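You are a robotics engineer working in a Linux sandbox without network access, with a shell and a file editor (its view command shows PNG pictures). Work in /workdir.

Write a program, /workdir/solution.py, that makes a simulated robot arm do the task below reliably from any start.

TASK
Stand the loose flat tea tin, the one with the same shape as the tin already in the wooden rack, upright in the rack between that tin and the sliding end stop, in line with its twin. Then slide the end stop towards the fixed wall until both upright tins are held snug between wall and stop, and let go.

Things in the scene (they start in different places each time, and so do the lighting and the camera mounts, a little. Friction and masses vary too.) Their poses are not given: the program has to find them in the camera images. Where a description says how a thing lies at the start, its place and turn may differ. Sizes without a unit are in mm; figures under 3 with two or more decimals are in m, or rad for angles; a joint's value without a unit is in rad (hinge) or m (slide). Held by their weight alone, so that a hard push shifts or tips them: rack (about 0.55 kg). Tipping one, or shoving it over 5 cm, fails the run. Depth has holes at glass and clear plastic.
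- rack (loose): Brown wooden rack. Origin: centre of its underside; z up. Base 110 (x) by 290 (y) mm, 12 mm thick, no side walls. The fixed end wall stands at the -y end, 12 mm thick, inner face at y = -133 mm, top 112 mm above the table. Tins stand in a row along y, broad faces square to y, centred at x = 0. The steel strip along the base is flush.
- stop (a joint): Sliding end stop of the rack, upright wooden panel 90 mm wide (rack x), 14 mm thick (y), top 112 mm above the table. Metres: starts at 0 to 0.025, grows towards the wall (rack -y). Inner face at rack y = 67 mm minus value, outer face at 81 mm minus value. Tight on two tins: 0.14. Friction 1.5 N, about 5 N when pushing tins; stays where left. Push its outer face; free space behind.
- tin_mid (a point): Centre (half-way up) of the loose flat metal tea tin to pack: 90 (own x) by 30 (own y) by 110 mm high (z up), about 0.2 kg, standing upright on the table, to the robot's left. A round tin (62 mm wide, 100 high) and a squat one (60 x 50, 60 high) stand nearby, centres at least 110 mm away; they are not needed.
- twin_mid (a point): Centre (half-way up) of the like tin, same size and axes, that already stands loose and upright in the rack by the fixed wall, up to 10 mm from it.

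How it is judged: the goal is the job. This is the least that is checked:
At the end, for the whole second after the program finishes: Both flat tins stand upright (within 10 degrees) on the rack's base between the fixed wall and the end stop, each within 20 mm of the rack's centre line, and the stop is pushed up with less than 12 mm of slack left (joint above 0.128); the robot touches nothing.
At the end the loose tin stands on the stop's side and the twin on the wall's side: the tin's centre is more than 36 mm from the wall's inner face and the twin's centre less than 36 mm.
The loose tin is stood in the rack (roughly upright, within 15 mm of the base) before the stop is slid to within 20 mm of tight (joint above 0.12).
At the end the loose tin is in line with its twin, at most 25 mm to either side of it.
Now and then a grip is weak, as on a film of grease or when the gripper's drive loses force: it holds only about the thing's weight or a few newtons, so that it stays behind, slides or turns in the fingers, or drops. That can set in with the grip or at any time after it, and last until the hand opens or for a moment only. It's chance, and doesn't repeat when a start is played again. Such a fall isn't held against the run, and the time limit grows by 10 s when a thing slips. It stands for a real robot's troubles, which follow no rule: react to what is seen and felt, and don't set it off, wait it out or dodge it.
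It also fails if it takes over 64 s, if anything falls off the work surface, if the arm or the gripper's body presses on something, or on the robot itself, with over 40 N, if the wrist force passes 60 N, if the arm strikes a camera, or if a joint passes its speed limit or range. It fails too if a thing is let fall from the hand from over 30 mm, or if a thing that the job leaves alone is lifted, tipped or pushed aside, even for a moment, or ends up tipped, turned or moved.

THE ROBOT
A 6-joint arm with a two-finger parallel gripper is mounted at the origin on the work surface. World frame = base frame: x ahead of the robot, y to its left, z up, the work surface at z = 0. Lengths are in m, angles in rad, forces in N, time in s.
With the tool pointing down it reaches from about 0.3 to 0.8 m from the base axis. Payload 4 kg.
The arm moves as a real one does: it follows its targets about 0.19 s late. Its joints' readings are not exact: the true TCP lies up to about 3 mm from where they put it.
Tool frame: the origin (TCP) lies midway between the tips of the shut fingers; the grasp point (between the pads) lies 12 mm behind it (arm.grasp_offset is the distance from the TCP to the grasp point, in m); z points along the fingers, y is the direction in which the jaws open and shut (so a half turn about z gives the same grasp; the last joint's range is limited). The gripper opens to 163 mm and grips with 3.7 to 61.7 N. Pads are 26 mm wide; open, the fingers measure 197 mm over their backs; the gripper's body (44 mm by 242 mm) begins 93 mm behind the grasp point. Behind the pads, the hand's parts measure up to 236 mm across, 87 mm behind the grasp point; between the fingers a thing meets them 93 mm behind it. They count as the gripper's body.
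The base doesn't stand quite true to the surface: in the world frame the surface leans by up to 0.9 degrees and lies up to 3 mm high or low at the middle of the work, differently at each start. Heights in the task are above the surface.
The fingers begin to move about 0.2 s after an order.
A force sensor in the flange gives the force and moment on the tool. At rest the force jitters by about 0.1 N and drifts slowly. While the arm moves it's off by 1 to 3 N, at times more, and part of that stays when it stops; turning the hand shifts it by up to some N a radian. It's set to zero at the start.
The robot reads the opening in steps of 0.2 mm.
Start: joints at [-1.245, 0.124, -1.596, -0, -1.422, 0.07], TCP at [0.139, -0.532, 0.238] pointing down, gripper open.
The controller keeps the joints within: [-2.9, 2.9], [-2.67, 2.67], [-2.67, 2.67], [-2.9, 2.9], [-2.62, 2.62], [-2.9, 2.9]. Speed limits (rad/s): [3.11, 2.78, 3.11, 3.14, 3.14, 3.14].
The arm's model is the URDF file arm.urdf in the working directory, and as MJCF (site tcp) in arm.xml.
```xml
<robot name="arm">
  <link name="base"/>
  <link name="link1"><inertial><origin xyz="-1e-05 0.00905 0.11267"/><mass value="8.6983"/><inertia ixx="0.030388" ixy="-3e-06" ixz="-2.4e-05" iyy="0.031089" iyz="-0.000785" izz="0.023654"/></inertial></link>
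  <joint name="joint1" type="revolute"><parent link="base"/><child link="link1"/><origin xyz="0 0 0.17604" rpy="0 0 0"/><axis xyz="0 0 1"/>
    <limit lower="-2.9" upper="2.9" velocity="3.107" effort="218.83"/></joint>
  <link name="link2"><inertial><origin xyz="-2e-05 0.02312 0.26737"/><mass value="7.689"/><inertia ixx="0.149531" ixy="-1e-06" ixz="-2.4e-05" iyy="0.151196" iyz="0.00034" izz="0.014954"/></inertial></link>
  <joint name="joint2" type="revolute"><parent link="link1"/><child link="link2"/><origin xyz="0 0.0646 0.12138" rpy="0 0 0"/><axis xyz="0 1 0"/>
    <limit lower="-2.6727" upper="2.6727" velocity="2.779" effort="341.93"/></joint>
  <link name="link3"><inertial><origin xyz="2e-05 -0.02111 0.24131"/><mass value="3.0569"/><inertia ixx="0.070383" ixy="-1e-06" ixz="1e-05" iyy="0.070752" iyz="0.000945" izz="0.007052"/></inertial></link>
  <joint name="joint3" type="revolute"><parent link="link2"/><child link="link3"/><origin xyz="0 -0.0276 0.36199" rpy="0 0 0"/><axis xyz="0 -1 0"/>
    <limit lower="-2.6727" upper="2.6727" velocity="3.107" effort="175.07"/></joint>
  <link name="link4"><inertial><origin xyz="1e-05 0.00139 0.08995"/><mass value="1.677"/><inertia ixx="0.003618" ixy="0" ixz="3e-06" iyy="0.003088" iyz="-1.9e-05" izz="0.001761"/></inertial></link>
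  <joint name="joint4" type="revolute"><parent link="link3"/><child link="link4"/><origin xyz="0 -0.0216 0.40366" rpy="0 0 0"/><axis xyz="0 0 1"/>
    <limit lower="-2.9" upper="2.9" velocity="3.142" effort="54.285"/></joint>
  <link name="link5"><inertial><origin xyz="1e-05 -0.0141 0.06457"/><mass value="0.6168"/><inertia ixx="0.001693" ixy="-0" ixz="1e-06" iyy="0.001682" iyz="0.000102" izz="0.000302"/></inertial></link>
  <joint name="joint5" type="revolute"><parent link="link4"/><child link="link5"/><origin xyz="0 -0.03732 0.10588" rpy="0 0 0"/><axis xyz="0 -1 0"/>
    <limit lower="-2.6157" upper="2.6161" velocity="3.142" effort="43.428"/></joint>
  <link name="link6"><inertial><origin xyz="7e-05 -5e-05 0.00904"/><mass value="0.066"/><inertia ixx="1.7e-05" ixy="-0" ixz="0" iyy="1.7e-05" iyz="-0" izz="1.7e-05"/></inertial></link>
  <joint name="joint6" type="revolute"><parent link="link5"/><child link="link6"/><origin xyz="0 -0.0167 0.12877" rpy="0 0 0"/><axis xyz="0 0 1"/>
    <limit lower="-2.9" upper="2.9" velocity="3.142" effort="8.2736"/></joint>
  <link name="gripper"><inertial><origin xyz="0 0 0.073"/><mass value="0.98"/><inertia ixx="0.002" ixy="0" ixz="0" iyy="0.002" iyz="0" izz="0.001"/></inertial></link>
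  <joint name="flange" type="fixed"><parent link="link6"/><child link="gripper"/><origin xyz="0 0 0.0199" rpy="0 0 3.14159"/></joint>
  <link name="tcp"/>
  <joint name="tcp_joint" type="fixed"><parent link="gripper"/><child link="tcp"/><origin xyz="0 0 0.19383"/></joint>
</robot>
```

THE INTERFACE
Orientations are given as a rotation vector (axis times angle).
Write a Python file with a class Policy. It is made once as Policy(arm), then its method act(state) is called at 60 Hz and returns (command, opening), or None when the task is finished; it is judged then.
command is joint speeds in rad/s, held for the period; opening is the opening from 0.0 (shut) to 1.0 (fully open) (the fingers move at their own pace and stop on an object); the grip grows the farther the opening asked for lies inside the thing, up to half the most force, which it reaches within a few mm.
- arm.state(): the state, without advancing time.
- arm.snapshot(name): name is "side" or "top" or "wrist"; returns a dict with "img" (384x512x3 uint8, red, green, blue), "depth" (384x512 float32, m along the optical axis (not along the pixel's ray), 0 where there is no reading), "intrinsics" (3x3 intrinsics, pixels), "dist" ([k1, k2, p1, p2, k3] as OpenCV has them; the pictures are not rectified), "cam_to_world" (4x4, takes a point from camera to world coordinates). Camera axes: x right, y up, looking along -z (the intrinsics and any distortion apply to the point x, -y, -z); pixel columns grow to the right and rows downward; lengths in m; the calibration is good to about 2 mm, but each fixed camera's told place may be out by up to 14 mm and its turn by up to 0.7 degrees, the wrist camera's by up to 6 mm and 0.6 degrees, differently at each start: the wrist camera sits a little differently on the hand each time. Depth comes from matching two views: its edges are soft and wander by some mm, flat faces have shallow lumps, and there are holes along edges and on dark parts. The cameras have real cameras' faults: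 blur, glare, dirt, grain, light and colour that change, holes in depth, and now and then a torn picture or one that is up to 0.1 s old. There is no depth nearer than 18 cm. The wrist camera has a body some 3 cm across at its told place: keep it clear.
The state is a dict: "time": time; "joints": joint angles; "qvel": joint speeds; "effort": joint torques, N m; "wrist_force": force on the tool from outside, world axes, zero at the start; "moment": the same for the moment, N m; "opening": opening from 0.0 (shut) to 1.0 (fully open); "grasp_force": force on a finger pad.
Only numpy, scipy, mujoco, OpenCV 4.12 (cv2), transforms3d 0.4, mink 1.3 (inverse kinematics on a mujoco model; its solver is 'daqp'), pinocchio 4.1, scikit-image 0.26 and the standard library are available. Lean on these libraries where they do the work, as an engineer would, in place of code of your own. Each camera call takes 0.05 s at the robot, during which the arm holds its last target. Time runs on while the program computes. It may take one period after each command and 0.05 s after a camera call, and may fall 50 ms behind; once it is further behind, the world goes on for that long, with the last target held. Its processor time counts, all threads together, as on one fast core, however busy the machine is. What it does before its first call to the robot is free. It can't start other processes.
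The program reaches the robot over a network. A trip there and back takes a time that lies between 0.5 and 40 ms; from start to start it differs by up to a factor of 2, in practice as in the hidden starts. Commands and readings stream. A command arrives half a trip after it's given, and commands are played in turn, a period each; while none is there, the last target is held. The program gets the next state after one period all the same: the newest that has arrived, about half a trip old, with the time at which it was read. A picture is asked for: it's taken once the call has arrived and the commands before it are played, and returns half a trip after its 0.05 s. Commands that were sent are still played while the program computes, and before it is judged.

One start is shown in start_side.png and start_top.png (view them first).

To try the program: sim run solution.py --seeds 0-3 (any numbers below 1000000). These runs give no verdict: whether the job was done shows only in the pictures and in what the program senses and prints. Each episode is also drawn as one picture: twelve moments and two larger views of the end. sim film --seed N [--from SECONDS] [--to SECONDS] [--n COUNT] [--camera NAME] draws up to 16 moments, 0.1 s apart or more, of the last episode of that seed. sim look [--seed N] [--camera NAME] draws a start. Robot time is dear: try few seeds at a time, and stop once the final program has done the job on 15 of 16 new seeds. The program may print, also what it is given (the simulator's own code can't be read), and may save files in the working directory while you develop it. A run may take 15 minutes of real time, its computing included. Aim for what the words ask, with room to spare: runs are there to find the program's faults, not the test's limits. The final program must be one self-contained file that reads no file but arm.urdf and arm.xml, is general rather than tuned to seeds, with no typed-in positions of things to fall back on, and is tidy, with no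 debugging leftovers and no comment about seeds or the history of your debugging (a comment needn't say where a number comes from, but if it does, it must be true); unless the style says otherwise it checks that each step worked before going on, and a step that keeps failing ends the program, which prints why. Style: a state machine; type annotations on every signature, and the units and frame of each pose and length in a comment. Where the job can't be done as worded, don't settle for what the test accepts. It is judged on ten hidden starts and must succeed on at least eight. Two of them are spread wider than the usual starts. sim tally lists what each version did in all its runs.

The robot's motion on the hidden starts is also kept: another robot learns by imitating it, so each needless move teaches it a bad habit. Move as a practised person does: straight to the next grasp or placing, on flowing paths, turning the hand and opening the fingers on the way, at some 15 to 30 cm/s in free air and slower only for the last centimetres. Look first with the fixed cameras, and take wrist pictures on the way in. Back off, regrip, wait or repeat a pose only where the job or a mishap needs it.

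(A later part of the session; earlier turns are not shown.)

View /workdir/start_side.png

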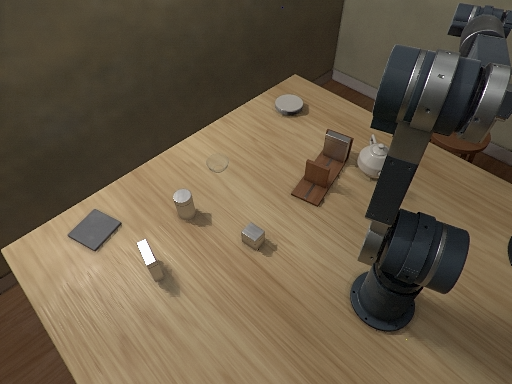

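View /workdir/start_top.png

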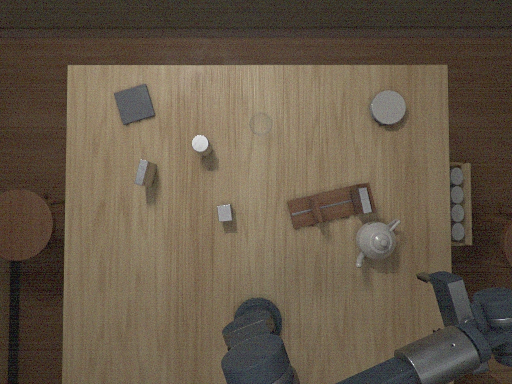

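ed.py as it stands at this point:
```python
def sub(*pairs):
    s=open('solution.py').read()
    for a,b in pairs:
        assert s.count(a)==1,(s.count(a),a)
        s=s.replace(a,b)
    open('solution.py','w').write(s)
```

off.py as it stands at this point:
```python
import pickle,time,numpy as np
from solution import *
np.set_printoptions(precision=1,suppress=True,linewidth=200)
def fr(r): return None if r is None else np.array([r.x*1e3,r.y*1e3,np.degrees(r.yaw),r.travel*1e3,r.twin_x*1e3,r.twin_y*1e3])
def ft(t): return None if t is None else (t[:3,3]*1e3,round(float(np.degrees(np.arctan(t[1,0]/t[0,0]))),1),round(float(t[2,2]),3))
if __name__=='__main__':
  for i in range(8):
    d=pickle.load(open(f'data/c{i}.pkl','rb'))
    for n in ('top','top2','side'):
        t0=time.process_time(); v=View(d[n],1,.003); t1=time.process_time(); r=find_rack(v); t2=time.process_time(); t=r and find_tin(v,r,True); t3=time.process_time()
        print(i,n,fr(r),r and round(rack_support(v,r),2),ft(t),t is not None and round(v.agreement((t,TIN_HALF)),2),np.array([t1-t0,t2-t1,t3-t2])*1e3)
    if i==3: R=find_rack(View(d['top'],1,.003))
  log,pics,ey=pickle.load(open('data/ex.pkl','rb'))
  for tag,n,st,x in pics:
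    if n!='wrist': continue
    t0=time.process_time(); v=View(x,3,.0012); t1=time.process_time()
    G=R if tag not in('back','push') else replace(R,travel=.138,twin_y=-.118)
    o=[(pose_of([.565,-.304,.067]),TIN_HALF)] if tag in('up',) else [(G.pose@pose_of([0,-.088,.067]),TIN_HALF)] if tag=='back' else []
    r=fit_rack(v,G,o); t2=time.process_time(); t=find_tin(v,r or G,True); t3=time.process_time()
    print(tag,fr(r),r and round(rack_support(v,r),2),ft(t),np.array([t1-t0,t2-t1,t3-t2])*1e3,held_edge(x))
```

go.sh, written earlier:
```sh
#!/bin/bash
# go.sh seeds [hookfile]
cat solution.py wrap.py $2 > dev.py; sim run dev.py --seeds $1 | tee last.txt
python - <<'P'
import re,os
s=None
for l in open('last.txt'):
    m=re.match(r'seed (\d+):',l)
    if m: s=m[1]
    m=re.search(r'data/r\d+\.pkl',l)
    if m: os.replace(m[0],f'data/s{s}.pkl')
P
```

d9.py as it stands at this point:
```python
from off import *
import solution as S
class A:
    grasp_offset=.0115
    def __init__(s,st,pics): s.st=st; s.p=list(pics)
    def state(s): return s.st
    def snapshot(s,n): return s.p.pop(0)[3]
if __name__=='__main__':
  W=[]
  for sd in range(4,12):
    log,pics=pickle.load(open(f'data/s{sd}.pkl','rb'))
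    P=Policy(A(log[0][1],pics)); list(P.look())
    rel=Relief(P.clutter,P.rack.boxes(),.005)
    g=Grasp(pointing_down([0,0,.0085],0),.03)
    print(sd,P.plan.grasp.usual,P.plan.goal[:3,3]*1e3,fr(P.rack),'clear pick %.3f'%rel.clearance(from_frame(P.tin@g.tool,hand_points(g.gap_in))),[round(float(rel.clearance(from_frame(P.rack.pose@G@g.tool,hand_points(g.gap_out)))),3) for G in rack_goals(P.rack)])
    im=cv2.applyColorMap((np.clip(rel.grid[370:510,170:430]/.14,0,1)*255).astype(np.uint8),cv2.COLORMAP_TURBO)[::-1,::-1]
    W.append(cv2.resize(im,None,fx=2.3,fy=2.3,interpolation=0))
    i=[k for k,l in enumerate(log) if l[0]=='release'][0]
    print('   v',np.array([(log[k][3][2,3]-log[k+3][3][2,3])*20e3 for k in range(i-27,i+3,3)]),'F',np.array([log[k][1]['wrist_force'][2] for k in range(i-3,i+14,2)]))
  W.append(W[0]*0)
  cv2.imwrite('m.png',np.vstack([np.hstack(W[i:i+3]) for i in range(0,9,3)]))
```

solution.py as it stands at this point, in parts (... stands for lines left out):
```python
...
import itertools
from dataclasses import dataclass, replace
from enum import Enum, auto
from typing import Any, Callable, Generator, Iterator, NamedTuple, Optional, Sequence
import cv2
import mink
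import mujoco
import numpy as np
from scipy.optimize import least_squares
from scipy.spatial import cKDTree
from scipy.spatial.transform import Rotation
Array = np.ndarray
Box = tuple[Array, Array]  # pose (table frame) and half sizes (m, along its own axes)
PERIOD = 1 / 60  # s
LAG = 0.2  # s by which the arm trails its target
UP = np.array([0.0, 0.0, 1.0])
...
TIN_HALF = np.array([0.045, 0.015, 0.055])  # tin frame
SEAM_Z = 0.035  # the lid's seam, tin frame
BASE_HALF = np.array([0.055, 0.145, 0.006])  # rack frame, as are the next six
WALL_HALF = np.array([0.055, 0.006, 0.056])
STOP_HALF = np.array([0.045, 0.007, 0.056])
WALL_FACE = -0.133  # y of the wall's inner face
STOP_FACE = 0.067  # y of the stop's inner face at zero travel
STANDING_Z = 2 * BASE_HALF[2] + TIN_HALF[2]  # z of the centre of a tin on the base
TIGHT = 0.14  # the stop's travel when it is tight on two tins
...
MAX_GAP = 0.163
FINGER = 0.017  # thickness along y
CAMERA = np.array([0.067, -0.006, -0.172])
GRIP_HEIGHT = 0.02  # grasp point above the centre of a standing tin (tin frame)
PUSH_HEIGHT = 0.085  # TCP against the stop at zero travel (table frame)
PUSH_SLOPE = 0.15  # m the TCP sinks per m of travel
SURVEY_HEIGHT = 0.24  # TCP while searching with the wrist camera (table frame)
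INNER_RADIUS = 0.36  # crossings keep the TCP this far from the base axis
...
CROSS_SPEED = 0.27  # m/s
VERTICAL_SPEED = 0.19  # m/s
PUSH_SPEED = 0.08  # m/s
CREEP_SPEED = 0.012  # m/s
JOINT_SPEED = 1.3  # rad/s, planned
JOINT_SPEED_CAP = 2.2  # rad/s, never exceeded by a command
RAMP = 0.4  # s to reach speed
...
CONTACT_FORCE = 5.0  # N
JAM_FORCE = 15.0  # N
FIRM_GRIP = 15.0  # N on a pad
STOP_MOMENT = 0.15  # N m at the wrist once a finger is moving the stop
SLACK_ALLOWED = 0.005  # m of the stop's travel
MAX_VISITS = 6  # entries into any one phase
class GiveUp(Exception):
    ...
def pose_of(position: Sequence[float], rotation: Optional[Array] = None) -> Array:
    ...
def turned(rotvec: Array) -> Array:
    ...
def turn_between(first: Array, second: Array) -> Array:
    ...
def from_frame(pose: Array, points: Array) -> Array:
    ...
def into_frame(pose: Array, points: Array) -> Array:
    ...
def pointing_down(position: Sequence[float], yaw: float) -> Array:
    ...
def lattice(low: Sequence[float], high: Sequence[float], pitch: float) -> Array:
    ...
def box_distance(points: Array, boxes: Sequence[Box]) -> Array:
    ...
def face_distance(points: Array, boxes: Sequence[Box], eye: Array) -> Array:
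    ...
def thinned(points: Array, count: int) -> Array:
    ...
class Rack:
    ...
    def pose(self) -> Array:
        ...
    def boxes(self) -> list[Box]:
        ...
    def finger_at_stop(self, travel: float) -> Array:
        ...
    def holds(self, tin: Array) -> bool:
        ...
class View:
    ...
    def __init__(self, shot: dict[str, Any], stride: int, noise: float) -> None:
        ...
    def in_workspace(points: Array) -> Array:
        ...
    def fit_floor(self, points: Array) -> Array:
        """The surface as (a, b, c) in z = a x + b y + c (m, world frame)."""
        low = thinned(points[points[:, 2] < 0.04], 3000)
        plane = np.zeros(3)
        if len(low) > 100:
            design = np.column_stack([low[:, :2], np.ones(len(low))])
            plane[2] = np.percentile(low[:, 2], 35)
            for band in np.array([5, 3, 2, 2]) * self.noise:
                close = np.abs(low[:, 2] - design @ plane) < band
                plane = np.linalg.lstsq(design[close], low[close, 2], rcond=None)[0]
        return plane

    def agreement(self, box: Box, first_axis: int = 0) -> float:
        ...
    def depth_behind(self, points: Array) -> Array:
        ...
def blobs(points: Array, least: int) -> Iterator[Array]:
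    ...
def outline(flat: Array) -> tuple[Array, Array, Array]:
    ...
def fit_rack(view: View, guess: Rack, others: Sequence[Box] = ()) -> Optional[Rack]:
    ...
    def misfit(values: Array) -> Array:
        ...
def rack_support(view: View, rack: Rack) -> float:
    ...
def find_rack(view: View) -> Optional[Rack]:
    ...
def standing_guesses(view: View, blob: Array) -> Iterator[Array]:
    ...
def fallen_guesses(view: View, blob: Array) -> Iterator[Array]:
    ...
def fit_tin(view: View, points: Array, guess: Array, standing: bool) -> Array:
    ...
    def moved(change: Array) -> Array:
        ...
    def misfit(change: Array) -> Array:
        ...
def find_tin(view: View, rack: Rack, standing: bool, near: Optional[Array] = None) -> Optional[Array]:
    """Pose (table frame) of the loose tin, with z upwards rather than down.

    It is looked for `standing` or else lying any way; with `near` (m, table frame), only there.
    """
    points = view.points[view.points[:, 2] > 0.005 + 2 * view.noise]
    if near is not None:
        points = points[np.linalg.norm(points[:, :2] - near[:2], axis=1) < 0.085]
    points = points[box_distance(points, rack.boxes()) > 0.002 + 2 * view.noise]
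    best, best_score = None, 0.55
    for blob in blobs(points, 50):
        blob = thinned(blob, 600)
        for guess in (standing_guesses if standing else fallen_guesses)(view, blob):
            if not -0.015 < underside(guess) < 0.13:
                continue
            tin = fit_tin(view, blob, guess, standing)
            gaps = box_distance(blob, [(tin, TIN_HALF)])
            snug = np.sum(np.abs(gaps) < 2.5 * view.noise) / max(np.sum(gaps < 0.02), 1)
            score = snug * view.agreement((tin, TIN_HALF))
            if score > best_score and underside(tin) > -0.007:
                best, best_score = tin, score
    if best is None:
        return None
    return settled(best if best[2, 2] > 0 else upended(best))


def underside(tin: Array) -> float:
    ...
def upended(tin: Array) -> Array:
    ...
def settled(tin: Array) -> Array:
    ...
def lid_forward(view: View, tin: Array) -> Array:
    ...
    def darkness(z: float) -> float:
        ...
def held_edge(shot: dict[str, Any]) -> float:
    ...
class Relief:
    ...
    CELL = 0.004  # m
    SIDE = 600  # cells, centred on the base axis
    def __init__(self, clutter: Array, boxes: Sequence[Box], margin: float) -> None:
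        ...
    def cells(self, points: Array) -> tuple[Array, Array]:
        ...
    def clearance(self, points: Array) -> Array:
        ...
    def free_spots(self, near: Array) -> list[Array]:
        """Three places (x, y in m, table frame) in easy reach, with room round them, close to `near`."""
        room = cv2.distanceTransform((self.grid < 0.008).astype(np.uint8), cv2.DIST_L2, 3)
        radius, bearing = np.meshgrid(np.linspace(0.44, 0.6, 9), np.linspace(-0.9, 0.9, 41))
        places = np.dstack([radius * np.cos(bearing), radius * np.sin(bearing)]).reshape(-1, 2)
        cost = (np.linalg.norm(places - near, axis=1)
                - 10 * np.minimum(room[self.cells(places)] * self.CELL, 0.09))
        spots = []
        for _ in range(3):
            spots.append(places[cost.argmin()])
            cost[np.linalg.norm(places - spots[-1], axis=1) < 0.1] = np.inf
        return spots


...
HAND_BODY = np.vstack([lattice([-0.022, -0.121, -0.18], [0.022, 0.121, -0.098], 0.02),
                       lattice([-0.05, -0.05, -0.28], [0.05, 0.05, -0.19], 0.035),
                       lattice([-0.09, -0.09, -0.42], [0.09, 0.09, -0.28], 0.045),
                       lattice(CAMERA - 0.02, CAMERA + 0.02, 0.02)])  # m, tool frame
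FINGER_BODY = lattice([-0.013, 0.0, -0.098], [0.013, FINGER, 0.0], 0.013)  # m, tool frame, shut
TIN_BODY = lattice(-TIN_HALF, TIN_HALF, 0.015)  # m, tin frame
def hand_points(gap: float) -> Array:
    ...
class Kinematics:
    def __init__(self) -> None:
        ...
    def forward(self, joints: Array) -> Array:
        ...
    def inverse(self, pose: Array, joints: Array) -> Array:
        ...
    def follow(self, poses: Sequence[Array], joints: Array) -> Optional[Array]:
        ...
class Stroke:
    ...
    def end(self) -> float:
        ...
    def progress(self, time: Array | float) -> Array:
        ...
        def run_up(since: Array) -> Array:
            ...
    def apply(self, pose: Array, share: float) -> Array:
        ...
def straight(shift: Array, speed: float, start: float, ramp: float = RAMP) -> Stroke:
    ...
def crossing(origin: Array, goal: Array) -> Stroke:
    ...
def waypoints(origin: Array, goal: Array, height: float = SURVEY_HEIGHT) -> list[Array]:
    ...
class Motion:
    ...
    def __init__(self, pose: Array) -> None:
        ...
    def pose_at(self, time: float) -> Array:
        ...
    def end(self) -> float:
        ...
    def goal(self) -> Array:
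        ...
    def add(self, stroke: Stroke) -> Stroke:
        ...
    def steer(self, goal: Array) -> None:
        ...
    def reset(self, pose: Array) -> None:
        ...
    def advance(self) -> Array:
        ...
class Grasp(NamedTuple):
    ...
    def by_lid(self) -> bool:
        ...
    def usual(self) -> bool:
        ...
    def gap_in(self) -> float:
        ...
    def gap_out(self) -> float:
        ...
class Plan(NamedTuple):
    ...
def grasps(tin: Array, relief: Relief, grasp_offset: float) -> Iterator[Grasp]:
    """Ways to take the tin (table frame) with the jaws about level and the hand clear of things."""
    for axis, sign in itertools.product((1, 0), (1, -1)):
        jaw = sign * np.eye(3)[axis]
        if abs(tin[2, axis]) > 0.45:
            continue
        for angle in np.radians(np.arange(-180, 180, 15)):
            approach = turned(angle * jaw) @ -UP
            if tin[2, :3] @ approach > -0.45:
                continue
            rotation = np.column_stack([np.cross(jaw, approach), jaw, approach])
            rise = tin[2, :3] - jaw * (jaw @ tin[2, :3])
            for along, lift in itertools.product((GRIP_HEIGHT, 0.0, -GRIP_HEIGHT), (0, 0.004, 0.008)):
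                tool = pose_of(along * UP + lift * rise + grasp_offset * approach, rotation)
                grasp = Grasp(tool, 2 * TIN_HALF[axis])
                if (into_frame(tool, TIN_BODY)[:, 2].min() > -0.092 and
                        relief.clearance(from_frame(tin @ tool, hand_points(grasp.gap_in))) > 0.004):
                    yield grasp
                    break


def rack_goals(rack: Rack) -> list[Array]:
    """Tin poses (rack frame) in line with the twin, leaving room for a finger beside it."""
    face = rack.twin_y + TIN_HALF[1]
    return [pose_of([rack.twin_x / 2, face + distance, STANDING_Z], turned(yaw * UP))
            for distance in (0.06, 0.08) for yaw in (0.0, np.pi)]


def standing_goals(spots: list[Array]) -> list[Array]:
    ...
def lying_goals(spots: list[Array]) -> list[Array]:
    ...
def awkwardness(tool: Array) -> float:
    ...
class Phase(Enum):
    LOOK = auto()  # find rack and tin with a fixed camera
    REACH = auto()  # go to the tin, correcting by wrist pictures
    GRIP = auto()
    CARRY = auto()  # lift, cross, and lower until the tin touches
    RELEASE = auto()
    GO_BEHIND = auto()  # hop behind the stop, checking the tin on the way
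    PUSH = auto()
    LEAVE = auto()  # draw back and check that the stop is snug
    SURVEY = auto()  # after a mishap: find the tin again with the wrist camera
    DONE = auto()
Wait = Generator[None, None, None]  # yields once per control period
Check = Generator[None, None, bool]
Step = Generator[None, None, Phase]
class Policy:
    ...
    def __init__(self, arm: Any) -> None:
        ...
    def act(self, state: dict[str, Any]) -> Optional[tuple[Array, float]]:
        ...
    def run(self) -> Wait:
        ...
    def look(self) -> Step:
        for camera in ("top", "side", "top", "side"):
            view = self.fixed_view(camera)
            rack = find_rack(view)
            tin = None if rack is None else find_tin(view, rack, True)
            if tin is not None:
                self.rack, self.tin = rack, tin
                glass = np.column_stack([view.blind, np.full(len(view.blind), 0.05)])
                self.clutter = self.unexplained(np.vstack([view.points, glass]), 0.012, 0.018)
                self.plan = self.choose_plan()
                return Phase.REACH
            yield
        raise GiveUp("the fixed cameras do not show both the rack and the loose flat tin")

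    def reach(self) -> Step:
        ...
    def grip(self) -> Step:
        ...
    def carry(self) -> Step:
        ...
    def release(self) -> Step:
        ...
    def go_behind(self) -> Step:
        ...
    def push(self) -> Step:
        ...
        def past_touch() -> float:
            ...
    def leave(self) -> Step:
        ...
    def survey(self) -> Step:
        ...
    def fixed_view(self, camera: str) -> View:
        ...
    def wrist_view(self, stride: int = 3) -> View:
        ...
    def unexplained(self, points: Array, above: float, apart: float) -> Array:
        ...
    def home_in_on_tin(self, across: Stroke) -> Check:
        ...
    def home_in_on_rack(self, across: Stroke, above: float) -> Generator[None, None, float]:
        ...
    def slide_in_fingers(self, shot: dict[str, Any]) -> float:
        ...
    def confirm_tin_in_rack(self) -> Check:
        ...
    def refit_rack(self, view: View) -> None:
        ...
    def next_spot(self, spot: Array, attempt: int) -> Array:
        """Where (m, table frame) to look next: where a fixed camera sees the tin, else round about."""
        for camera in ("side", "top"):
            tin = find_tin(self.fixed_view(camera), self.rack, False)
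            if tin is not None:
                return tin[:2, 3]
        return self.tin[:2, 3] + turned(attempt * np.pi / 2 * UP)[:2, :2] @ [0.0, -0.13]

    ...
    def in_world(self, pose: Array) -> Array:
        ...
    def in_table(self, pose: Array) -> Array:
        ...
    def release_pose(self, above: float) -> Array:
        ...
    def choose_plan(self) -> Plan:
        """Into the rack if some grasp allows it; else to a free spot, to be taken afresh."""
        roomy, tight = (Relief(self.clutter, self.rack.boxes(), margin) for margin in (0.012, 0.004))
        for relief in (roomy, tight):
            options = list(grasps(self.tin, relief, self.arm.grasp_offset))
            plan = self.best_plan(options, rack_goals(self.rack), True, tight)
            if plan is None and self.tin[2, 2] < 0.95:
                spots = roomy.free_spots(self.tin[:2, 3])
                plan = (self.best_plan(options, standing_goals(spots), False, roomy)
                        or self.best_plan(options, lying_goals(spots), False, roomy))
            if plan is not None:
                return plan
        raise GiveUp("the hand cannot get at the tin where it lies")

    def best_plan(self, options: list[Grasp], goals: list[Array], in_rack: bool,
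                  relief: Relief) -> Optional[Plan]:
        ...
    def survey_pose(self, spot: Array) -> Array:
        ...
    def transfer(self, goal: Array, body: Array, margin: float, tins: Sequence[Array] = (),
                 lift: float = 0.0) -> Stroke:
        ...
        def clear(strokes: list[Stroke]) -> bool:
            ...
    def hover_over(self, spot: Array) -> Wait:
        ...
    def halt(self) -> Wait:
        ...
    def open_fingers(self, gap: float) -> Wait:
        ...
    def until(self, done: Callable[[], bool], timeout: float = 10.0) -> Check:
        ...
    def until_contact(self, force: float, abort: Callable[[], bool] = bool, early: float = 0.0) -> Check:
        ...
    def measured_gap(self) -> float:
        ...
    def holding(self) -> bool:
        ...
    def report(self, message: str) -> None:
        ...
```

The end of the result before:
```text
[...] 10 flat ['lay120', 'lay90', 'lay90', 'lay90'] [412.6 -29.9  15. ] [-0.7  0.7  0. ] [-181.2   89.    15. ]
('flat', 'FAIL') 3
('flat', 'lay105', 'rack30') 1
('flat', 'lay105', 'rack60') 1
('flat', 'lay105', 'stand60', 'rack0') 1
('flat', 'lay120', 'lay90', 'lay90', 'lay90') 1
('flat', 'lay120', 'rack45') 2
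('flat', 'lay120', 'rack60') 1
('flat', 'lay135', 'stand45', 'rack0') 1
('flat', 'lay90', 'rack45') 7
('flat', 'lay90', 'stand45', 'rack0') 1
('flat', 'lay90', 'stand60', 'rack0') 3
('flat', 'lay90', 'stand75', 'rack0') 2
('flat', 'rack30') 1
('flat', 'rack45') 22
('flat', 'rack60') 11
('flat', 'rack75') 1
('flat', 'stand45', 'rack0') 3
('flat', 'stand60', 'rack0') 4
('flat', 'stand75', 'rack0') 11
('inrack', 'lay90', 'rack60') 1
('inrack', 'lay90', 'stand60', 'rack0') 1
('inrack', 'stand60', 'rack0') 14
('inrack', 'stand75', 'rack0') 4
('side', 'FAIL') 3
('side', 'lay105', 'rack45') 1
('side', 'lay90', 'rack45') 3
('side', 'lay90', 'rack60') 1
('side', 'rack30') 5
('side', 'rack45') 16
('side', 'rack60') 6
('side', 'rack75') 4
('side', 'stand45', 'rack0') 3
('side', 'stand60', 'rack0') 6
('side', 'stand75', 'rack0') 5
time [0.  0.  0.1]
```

```bash
cd /workdir; python - <<'E'
from ed import sub
s=open('solution.py').read()
a=s.index('        roomy, tight = ('); b=s.index('        raise GiveUp("the hand cannot get')
sub((s[a:b],'''        roomy, tight = (Relief(self.clutter, self.rack.boxes(), margin) for margin in (0.012, 0.004))
        spots = roomy.free_spots(self.tin[:2, 3]) if self.tin[2, 2] < 0.95 else []
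        for relief in (roomy, tight):
            options = list(grasps(self.tin, relief, self.arm.grasp_offset))
            plan = (self.best_plan(options, rack_goals(self.rack), True, tight)
                    or self.best_plan(options, standing_goals(spots), False, roomy))
            if plan is not None:
                return plan
        plan = self.best_plan(options, lying_goals(spots), False, roomy)
        if plan is None:
            raise GiveUp("the hand cannot get at the tin where it lies")
        return plan
'''),
('''        return plan
        raise GiveUp("the hand cannot get at the tin where it lies")
''','''        return plan
'''),
("* self.CELL, 0.09))","* self.CELL, 0.12))"),
("            for along, lift in itertools.product((GRIP_HEIGHT, 0.0, -GRIP_HEIGHT), (0, 0.004, 0.008)):",
"            for along, lift in itertools.product(GRIP_HEIGHT * np.array([1, 0, -1, 2, -2]),\n                                                 (0.0, 0.004, 0.008)):"),
)
E
OMP_NUM_THREADS=1 python tp.py 0 150 | grep -E "FAIL|lay|time"; (cat h_drop.py; echo "FR=(0.0,0.5)") > h1.py; ./go.sh 12-15 h1.py | grep -v drawn; python sv.py 12 13 14 15 >/dev/null
```

View /workdir/m2.png

```text
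10 flat ['FAIL'] [505.5  58.4  15. ] [1.  0.1 0. ] [-112.4  197.1   15. ]
7 flat ['FAIL'] [576.1  69.9  15. ] [1.  0.1 0. ] [-111.   186.3   15. ]
9 side ['FAIL'] [598.7 229.4  45. ] [ 1.  -0.1  0. ] [133.  373.1  45. ]
('flat', 'FAIL') 2
('flat', 'lay105', 'rack45') 1
('flat', 'lay120', 'rack45') 3
('flat', 'lay135', 'rack45') 1
('flat', 'lay135', 'rack60') 1
('flat', 'lay135', 'stand45', 'rack0') 1
('flat', 'lay150', 'rack45') 1
('flat', 'lay90', 'rack45') 5
('flat', 'lay90', 'rack60') 2
('flat', 'lay90', 'stand45', 'rack0') 1
('flat', 'lay90', 'stand60', 'rack0') 1
('inrack', 'lay90', 'rack45') 1
('side', 'FAIL') 1
('side', 'lay105', 'rack45') 1
('side', 'lay90', 'rack45') 1
('side', 'lay90', 'rack60') 1
('side', 'lay90', 'stand45', 'rack0') 1
time [0.  0.  0.1]
seed 12: ran (12.83 s, 0.12 s of it while the program computed)
  peaks (forces smoothed over 0.04 s; joint_speed as a share of its limit): {'wrist_N': 8.55, 'joint_speed': 0.25}
  printed:
       inject drop at 5.6 f 0.32
      6.0 s: the tin has slid about 50 mm in the fingers
      6.2 s: the tin slipped out of the fingers
     11.2 s: giving up: the loose tin is nowhere to be seen
    data/r109823677.pkl look@0.0 reach@0.0 grip@4.0 carry@4.4 survey@6.3
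seed 13: ran (29.46 s, 0.09 s of it while the program computed)
  peaks (forces smoothed over 0.04 s; joint_speed as a share of its limit): {'wrist_N': 14.04, 'joint_speed': 0.57}
  printed:
       inject drop at 5.54 f 0.37
      6.2 s: the tin slipped out of the fingers
       survey tin [574.  16.  15.] z [-0.84  0.54  0.  ] y [-0. -0. -1.] travel 0.002 plan False [[-1.0, -0.0, -0.0], [0.0, 0.966, -0.259], [0.0, 0.007, 0.017]]
       survey tin [434.  78.  55.] z [0. 0. 1.] y [-0.01 -1.    0.  ] travel 0.002 plan True [[0.0, 1.0, 0.0], [0.0, 0.0, -1.0], [0.0, 0.0, 0.008]]
     28.0 s: both tins stand in the rack; slack at the stop -0.1 mm
    data/r118315715.pkl look@0.0 reach@0.0 grip@3.9 carry@4.3 survey@6.4 reach@9.3 grip@11.2 carry@11.6 release@15.4 survey@15.7 reach@17.2 grip@18.7 carry@19.1 release@22.1 go_behind@22.4 push@24.0 leave@26.8
seed 14: ran (30.36 s, 0.06 s of it while the program computed)
  peaks (forces smoothed over 0.04 s; joint_speed as a share of its limit): {'wrist_N': 18.39, 'joint_speed': 0.54}
  printed:
       inject drop at 6.17 f 0.06
      6.7 s: the tin slipped out of the fingers
       survey tin [503. 210.  15.] z [-0.2  -0.98 -0.  ] y [-0. -0.  1.] travel 0.019 plan False [[-1.0, -0.0, -0.0], [0.0, -0.966, -0.259], [0.0, -0.007, -0.023]]
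       survey tin [467. 374.  55.] z [-0.  0.  1.] y [ 0.72 -0.69  0.  ] travel 0.019 plan True [[0.0, 1.0, 0.0], [0.0, 0.0, -1.0], [0.0, 0.0, 0.008]]
     29.0 s: both tins stand in the rack; slack at the stop 0.2 mm
    data/r119246468.pkl look@0.0 reach@0.0 grip@4.8 carry@5.2 survey@6.9 reach@8.0 grip@10.3 carry@10.7 release@14.6 survey@14.8 reach@17.1 grip@18.5 carry@19.0 release@23.3 go_behind@23.5 push@25.1 leave@27.7
seed 15: ran (23.47 s, 0.1 s of it while the program computed)
  peaks (forces smoothed over 0.04 s; joint_speed as a share of its limit): {'wrist_N': 10.18, 'joint_speed': 0.42}
  printed:
       inject drop at 5.58 f 0.11
      6.1 s: the tin slipped out of the fingers
       survey tin [538.  27.  15.] z [ 0.44 -0.9  -0.  ] y [ 0.  0. -1.] travel 0.018 plan True [[-1.0, -0.0, -0.0], [0.0, 0.866, -0.5], [0.0, 0.002, 0.014]]
       survey tin [ 593. -183.   67.] z [-0.  0.  1.] y [ 0.26  0.97 -0.  ] travel 0.016 plan True [[-1.0, -0.0, -0.0], [0.0, 0.866, -0.5], [0.0, 0.002, 0.014]]
     22.1 s: both tins stand in the rack; slack at the stop 0.1 mm
    data/r113916078.pkl look@0.0 reach@0.0 grip@4.2 carry@4.6 survey@6.3 reach@7.4 grip@10.5 carry@10.9 release@15.2 survey@15.4 go_behind@17.1 push@18.2 leave@20.8
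4 run
```

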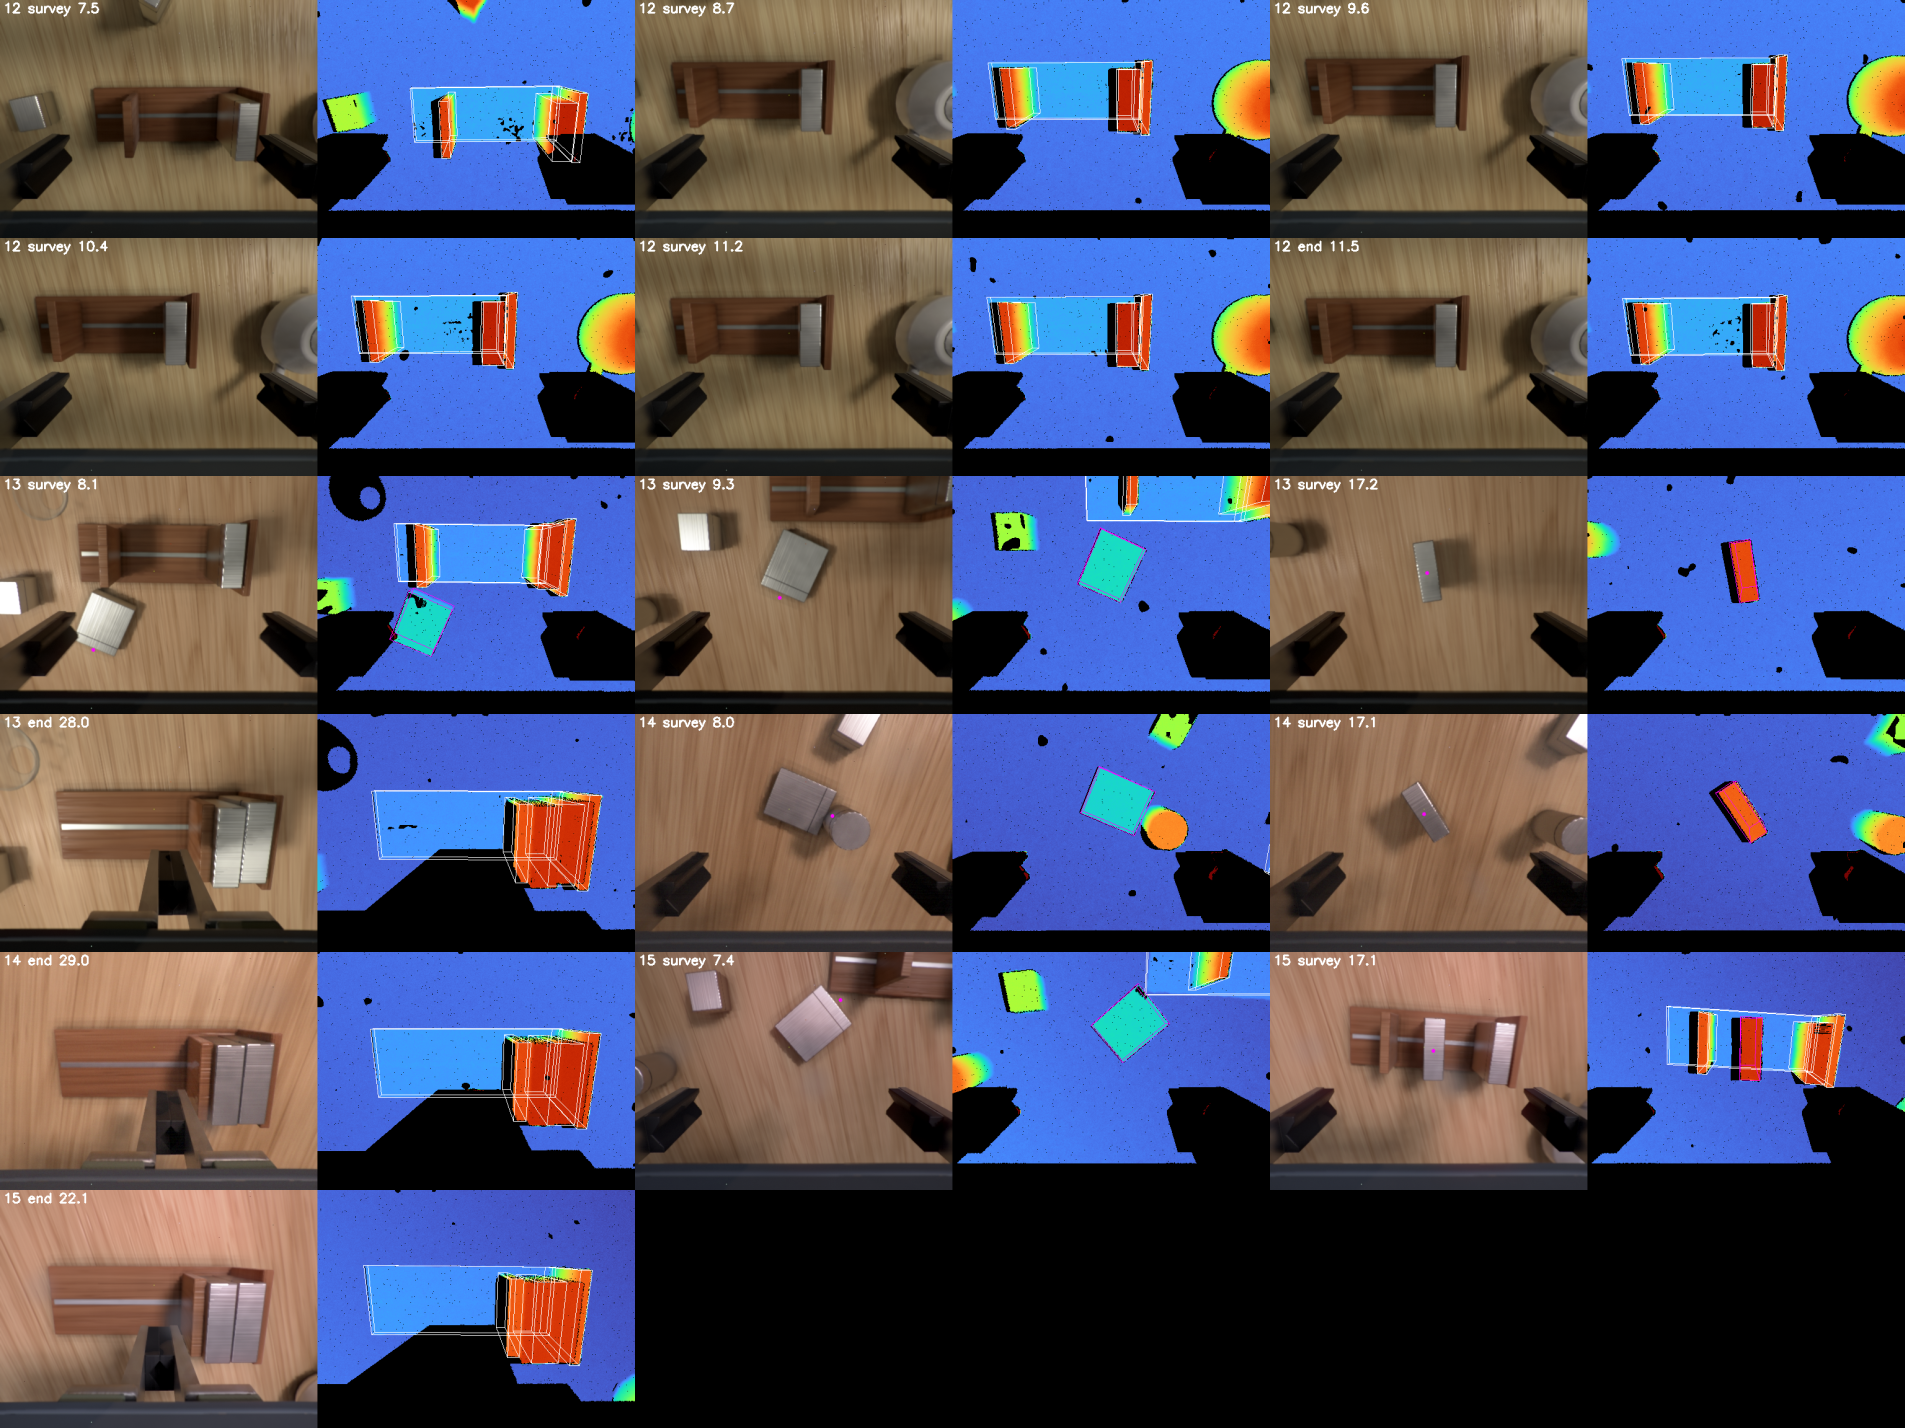

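```bash
cd /workdir; python - <<'E'
from ed import sub
sub(('''            tin = find_tin(self.fixed_view(camera), self.rack, False)
            if tin is not None:
                return tin[:2, 3]
''','''            view = self.fixed_view(camera)
            tin = find_tin(view, fit_rack(view, self.rack) or self.rack, False)
            if tin is not None and np.linalg.norm(tin[:2, 3] - spot) > 0.05:
                return tin[:2, 3]
'''),
('''[0.0, -0.13]''','''[0.0, 0.16]'''),
('''            if score > best_score and underside(tin) > -0.007:''','''            apart = np.linalg.norm(tin[:3, 3] - twin[:3, 3]) > 0.022
            if score > best_score and apart and underside(tin) > -0.007:'''),
('''    best, best_score = None, 0.55
''','''    twin = rack.boxes()[-1][0]
    best, best_score = None, 0.55
'''),
("[rack.twin_x / 2, face","[np.clip(rack.twin_x, -0.007, 0.007), face"),
)
E
python - <<'E'
from off import *
for sd in (12,):
    log,pics=pickle.load(open(f'data/s{sd}.pkl','rb'))
    for ph,n,st,x,r,t in pics:
        if n!='wrist' and ph=='survey':
            v=View(x,1,.003); R=Rack(*r); r2=fit_rack(v,R); print(n,fr(R),fr(r2),ft(find_tin(v,r2 or R,False)))
E
(cat h_drop.py; echo "FR=(0.45,0.95)") > h1.py; ./go.sh 16-19 h1.py | grep -v drawn; python sv.py 16 17 18 19
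```

View /workdir/m2.png

```text
side [ 433.5 -100.5  -10.3    8.3   -2.5 -111.7] [ 438.9  -90.3   -8.8    9.1   -3.7 -114. ] (array([ 362.9, -406.7,   84.4]), 5.3, 0.561)
side [ 433.  -100.8  -10.4    8.8   -2.3 -112. ] [ 438.5  -88.5   -8.6   10.8   -3.8 -115.2] (array([ 656.8, -122.5,   61.2]), 76.0, 0.019)
side [ 434.5 -101.4  -10.4    8.7   -2.4 -112.5] [ 439.5  -91.1   -8.5    9.3   -4.4 -111.8] (array([ 358.9, -412.7,   85.7]), -3.2, 0.383)
side [ 434.3 -101.2  -10.4    8.9   -2.1 -112.8] [ 437.7  -91.8   -9.7    7.8   -0.8 -111.2] (array([ 361. , -409. ,   84.9]), -6.5, 0.442)
side [ 435.  -101.7  -10.4    8.2   -2.1 -112. ] [ 439.   -88.9   -8.5    9.8   -3.3 -113.8] (array([ 651.2, -115. ,   53.4]), -36.9, 0.995)
seed 16: ran (20.82 s, 0.23 s of it while the program computed)
  peaks (forces smoothed over 0.04 s; joint_speed as a share of its limit): {'wrist_N': 10.52, 'joint_speed': 0.44}
  printed:
       inject drop at 7.28 f 0.85
      7.8 s: the tin slipped out of the fingers
       survey tin [ 593. -206.   53.] z [-0.07 -0.42  0.9 ] y [-0.1  -0.9  -0.43] travel 0.016 plan True [[1.0, 0.0, 0.0], [0.0, 0.259, -0.966], [0.0, 0.001, 0.013]]
     19.1 s: giving up: the hand cannot get at the tin where it lies
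    data/r156168114.pkl look@0.0 reach@0.0 grip@4.5 carry@4.9 survey@8.0 reach@9.9 grip@12.0 carry@12.4 release@16.8 survey@17.1
seed 17: ran (10.17 s, 0.14 s of it while the program computed)
  peaks (forces smoothed over 0.04 s; joint_speed as a share of its limit): {'wrist_N': 12.97, 'joint_speed': 0.27}
  printed:
       inject drop at 5.87 f 0.8
      6.4 s: the tin slipped out of the fingers
      8.5 s: giving up: the hand cannot get at the tin where it lies
    data/r149418219.pkl look@0.0 reach@0.0 grip@3.6 carry@4.1 survey@6.6
seed 18: ran (16.07 s, 0.07 s of it while the program computed)
  peaks (forces smoothed over 0.04 s; joint_speed as a share of its limit): {'wrist_N': 28.12, 'joint_speed': 0.41}
  printed:
       inject drop at 6.65 f 0.58
     14.7 s: both tins stand in the rack; slack at the stop -0.2 mm
    data/r152535801.pkl look@0.0 reach@0.0 grip@4.4 carry@4.8 release@8.5 go_behind@8.8 push@10.9 leave@13.4
seed 19: ran (20.78 s, 0.12 s of it while the program computed)
  peaks (forces smoothed over 0.04 s; joint_speed as a share of its limit): {'wrist_N': 18.68, 'joint_speed': 0.4}
  printed:
       inject drop at 6.97 f 0.55
      7.4 s: the tin has slid about 50 mm in the fingers
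      7.5 s: the tin slipped out of the fingers
       survey tin [ 641. -156.   61.] z [ 0.15 -0.05  0.99] y [ 0.37  0.93 -0.01] travel 0.006 plan True [[-0.0, -1.0, -0.0], [0.0, 0.0, -1.0], [0.0, 0.0, 0.008]]
     19.4 s: both tins stand in the rack; slack at the stop 0.3 mm
    data/r156244197.pkl look@0.0 reach@0.0 grip@4.6 carry@5.1 survey@7.7 reach@8.8 grip@10.3 carry@10.8 release@13.5 go_behind@13.8 push@15.4 leave@18.1
4 run
16 survey 9.9 [ 599.52 -147.79   -5.86   15.96   -7.68  -77.62] 0.7289719626168224 (array([ 592.64, -206.12,   53.2 ]), array([-0.07, -0.42,  0.9 ]), array([-0.1 , -0.9 , -0.43]), -0.004, 0.98)
16 survey 19.1 [ 603.13 -147.57   -7.27   70.59   -6.41 -114.09] 0.9449404761904762 (array([ 585.73, -149.25,   67.18]), array([ 0., -0.,  1.]), array([0.11, 0.99, 0.  ]), 0.0122, 1.0)
16 end 19.5 [ 599.48 -147.15   -7.32   73.79   -3.21 -113.96] 0.9937205651491365 (array([ 585.97, -148.76,   67.13]), array([0., 0., 1.]), array([ 0.13,  0.99, -0.  ]), 0.0121, 1.0)
17 survey 8.5 [ 584.42 -169.55   -4.76    6.57  -21.81  -78.45] 0.8504672897196262 (array([ 569.61, -284.16,   67.06]), array([ 0., -0.,  1.]), array([-0.1, -1. , -0. ]), 0.0121, 1.0)
17 end 8.8 [ 580.81 -165.17   -5.92   10.87  -20.43  -85.63] 0.963302752293578 (array([ 570.05, -284.72,   67.01]), array([ 0., -0.,  1.]), array([-0.08, -1.  , -0.  ]), 0.012, 1.0)
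18 end 14.7 [ 417.52 -226.45  -15.35  139.8     0.18 -104.44] 1.0 None
19 survey 8.8 [ 526.21 -215.82  -16.73    6.42    1.04 -111.3 ] 0.9967567567567568 (array([ 641.42, -155.68,   60.82]), array([ 0.15, -0.05,  0.99]), array([ 0.37,  0.93, -0.01]), -0.0007, 1.0)
19 end 19.4 [ 523.5  -217.4   -16.45  139.84    0.85 -103.79] 1.0 None
```

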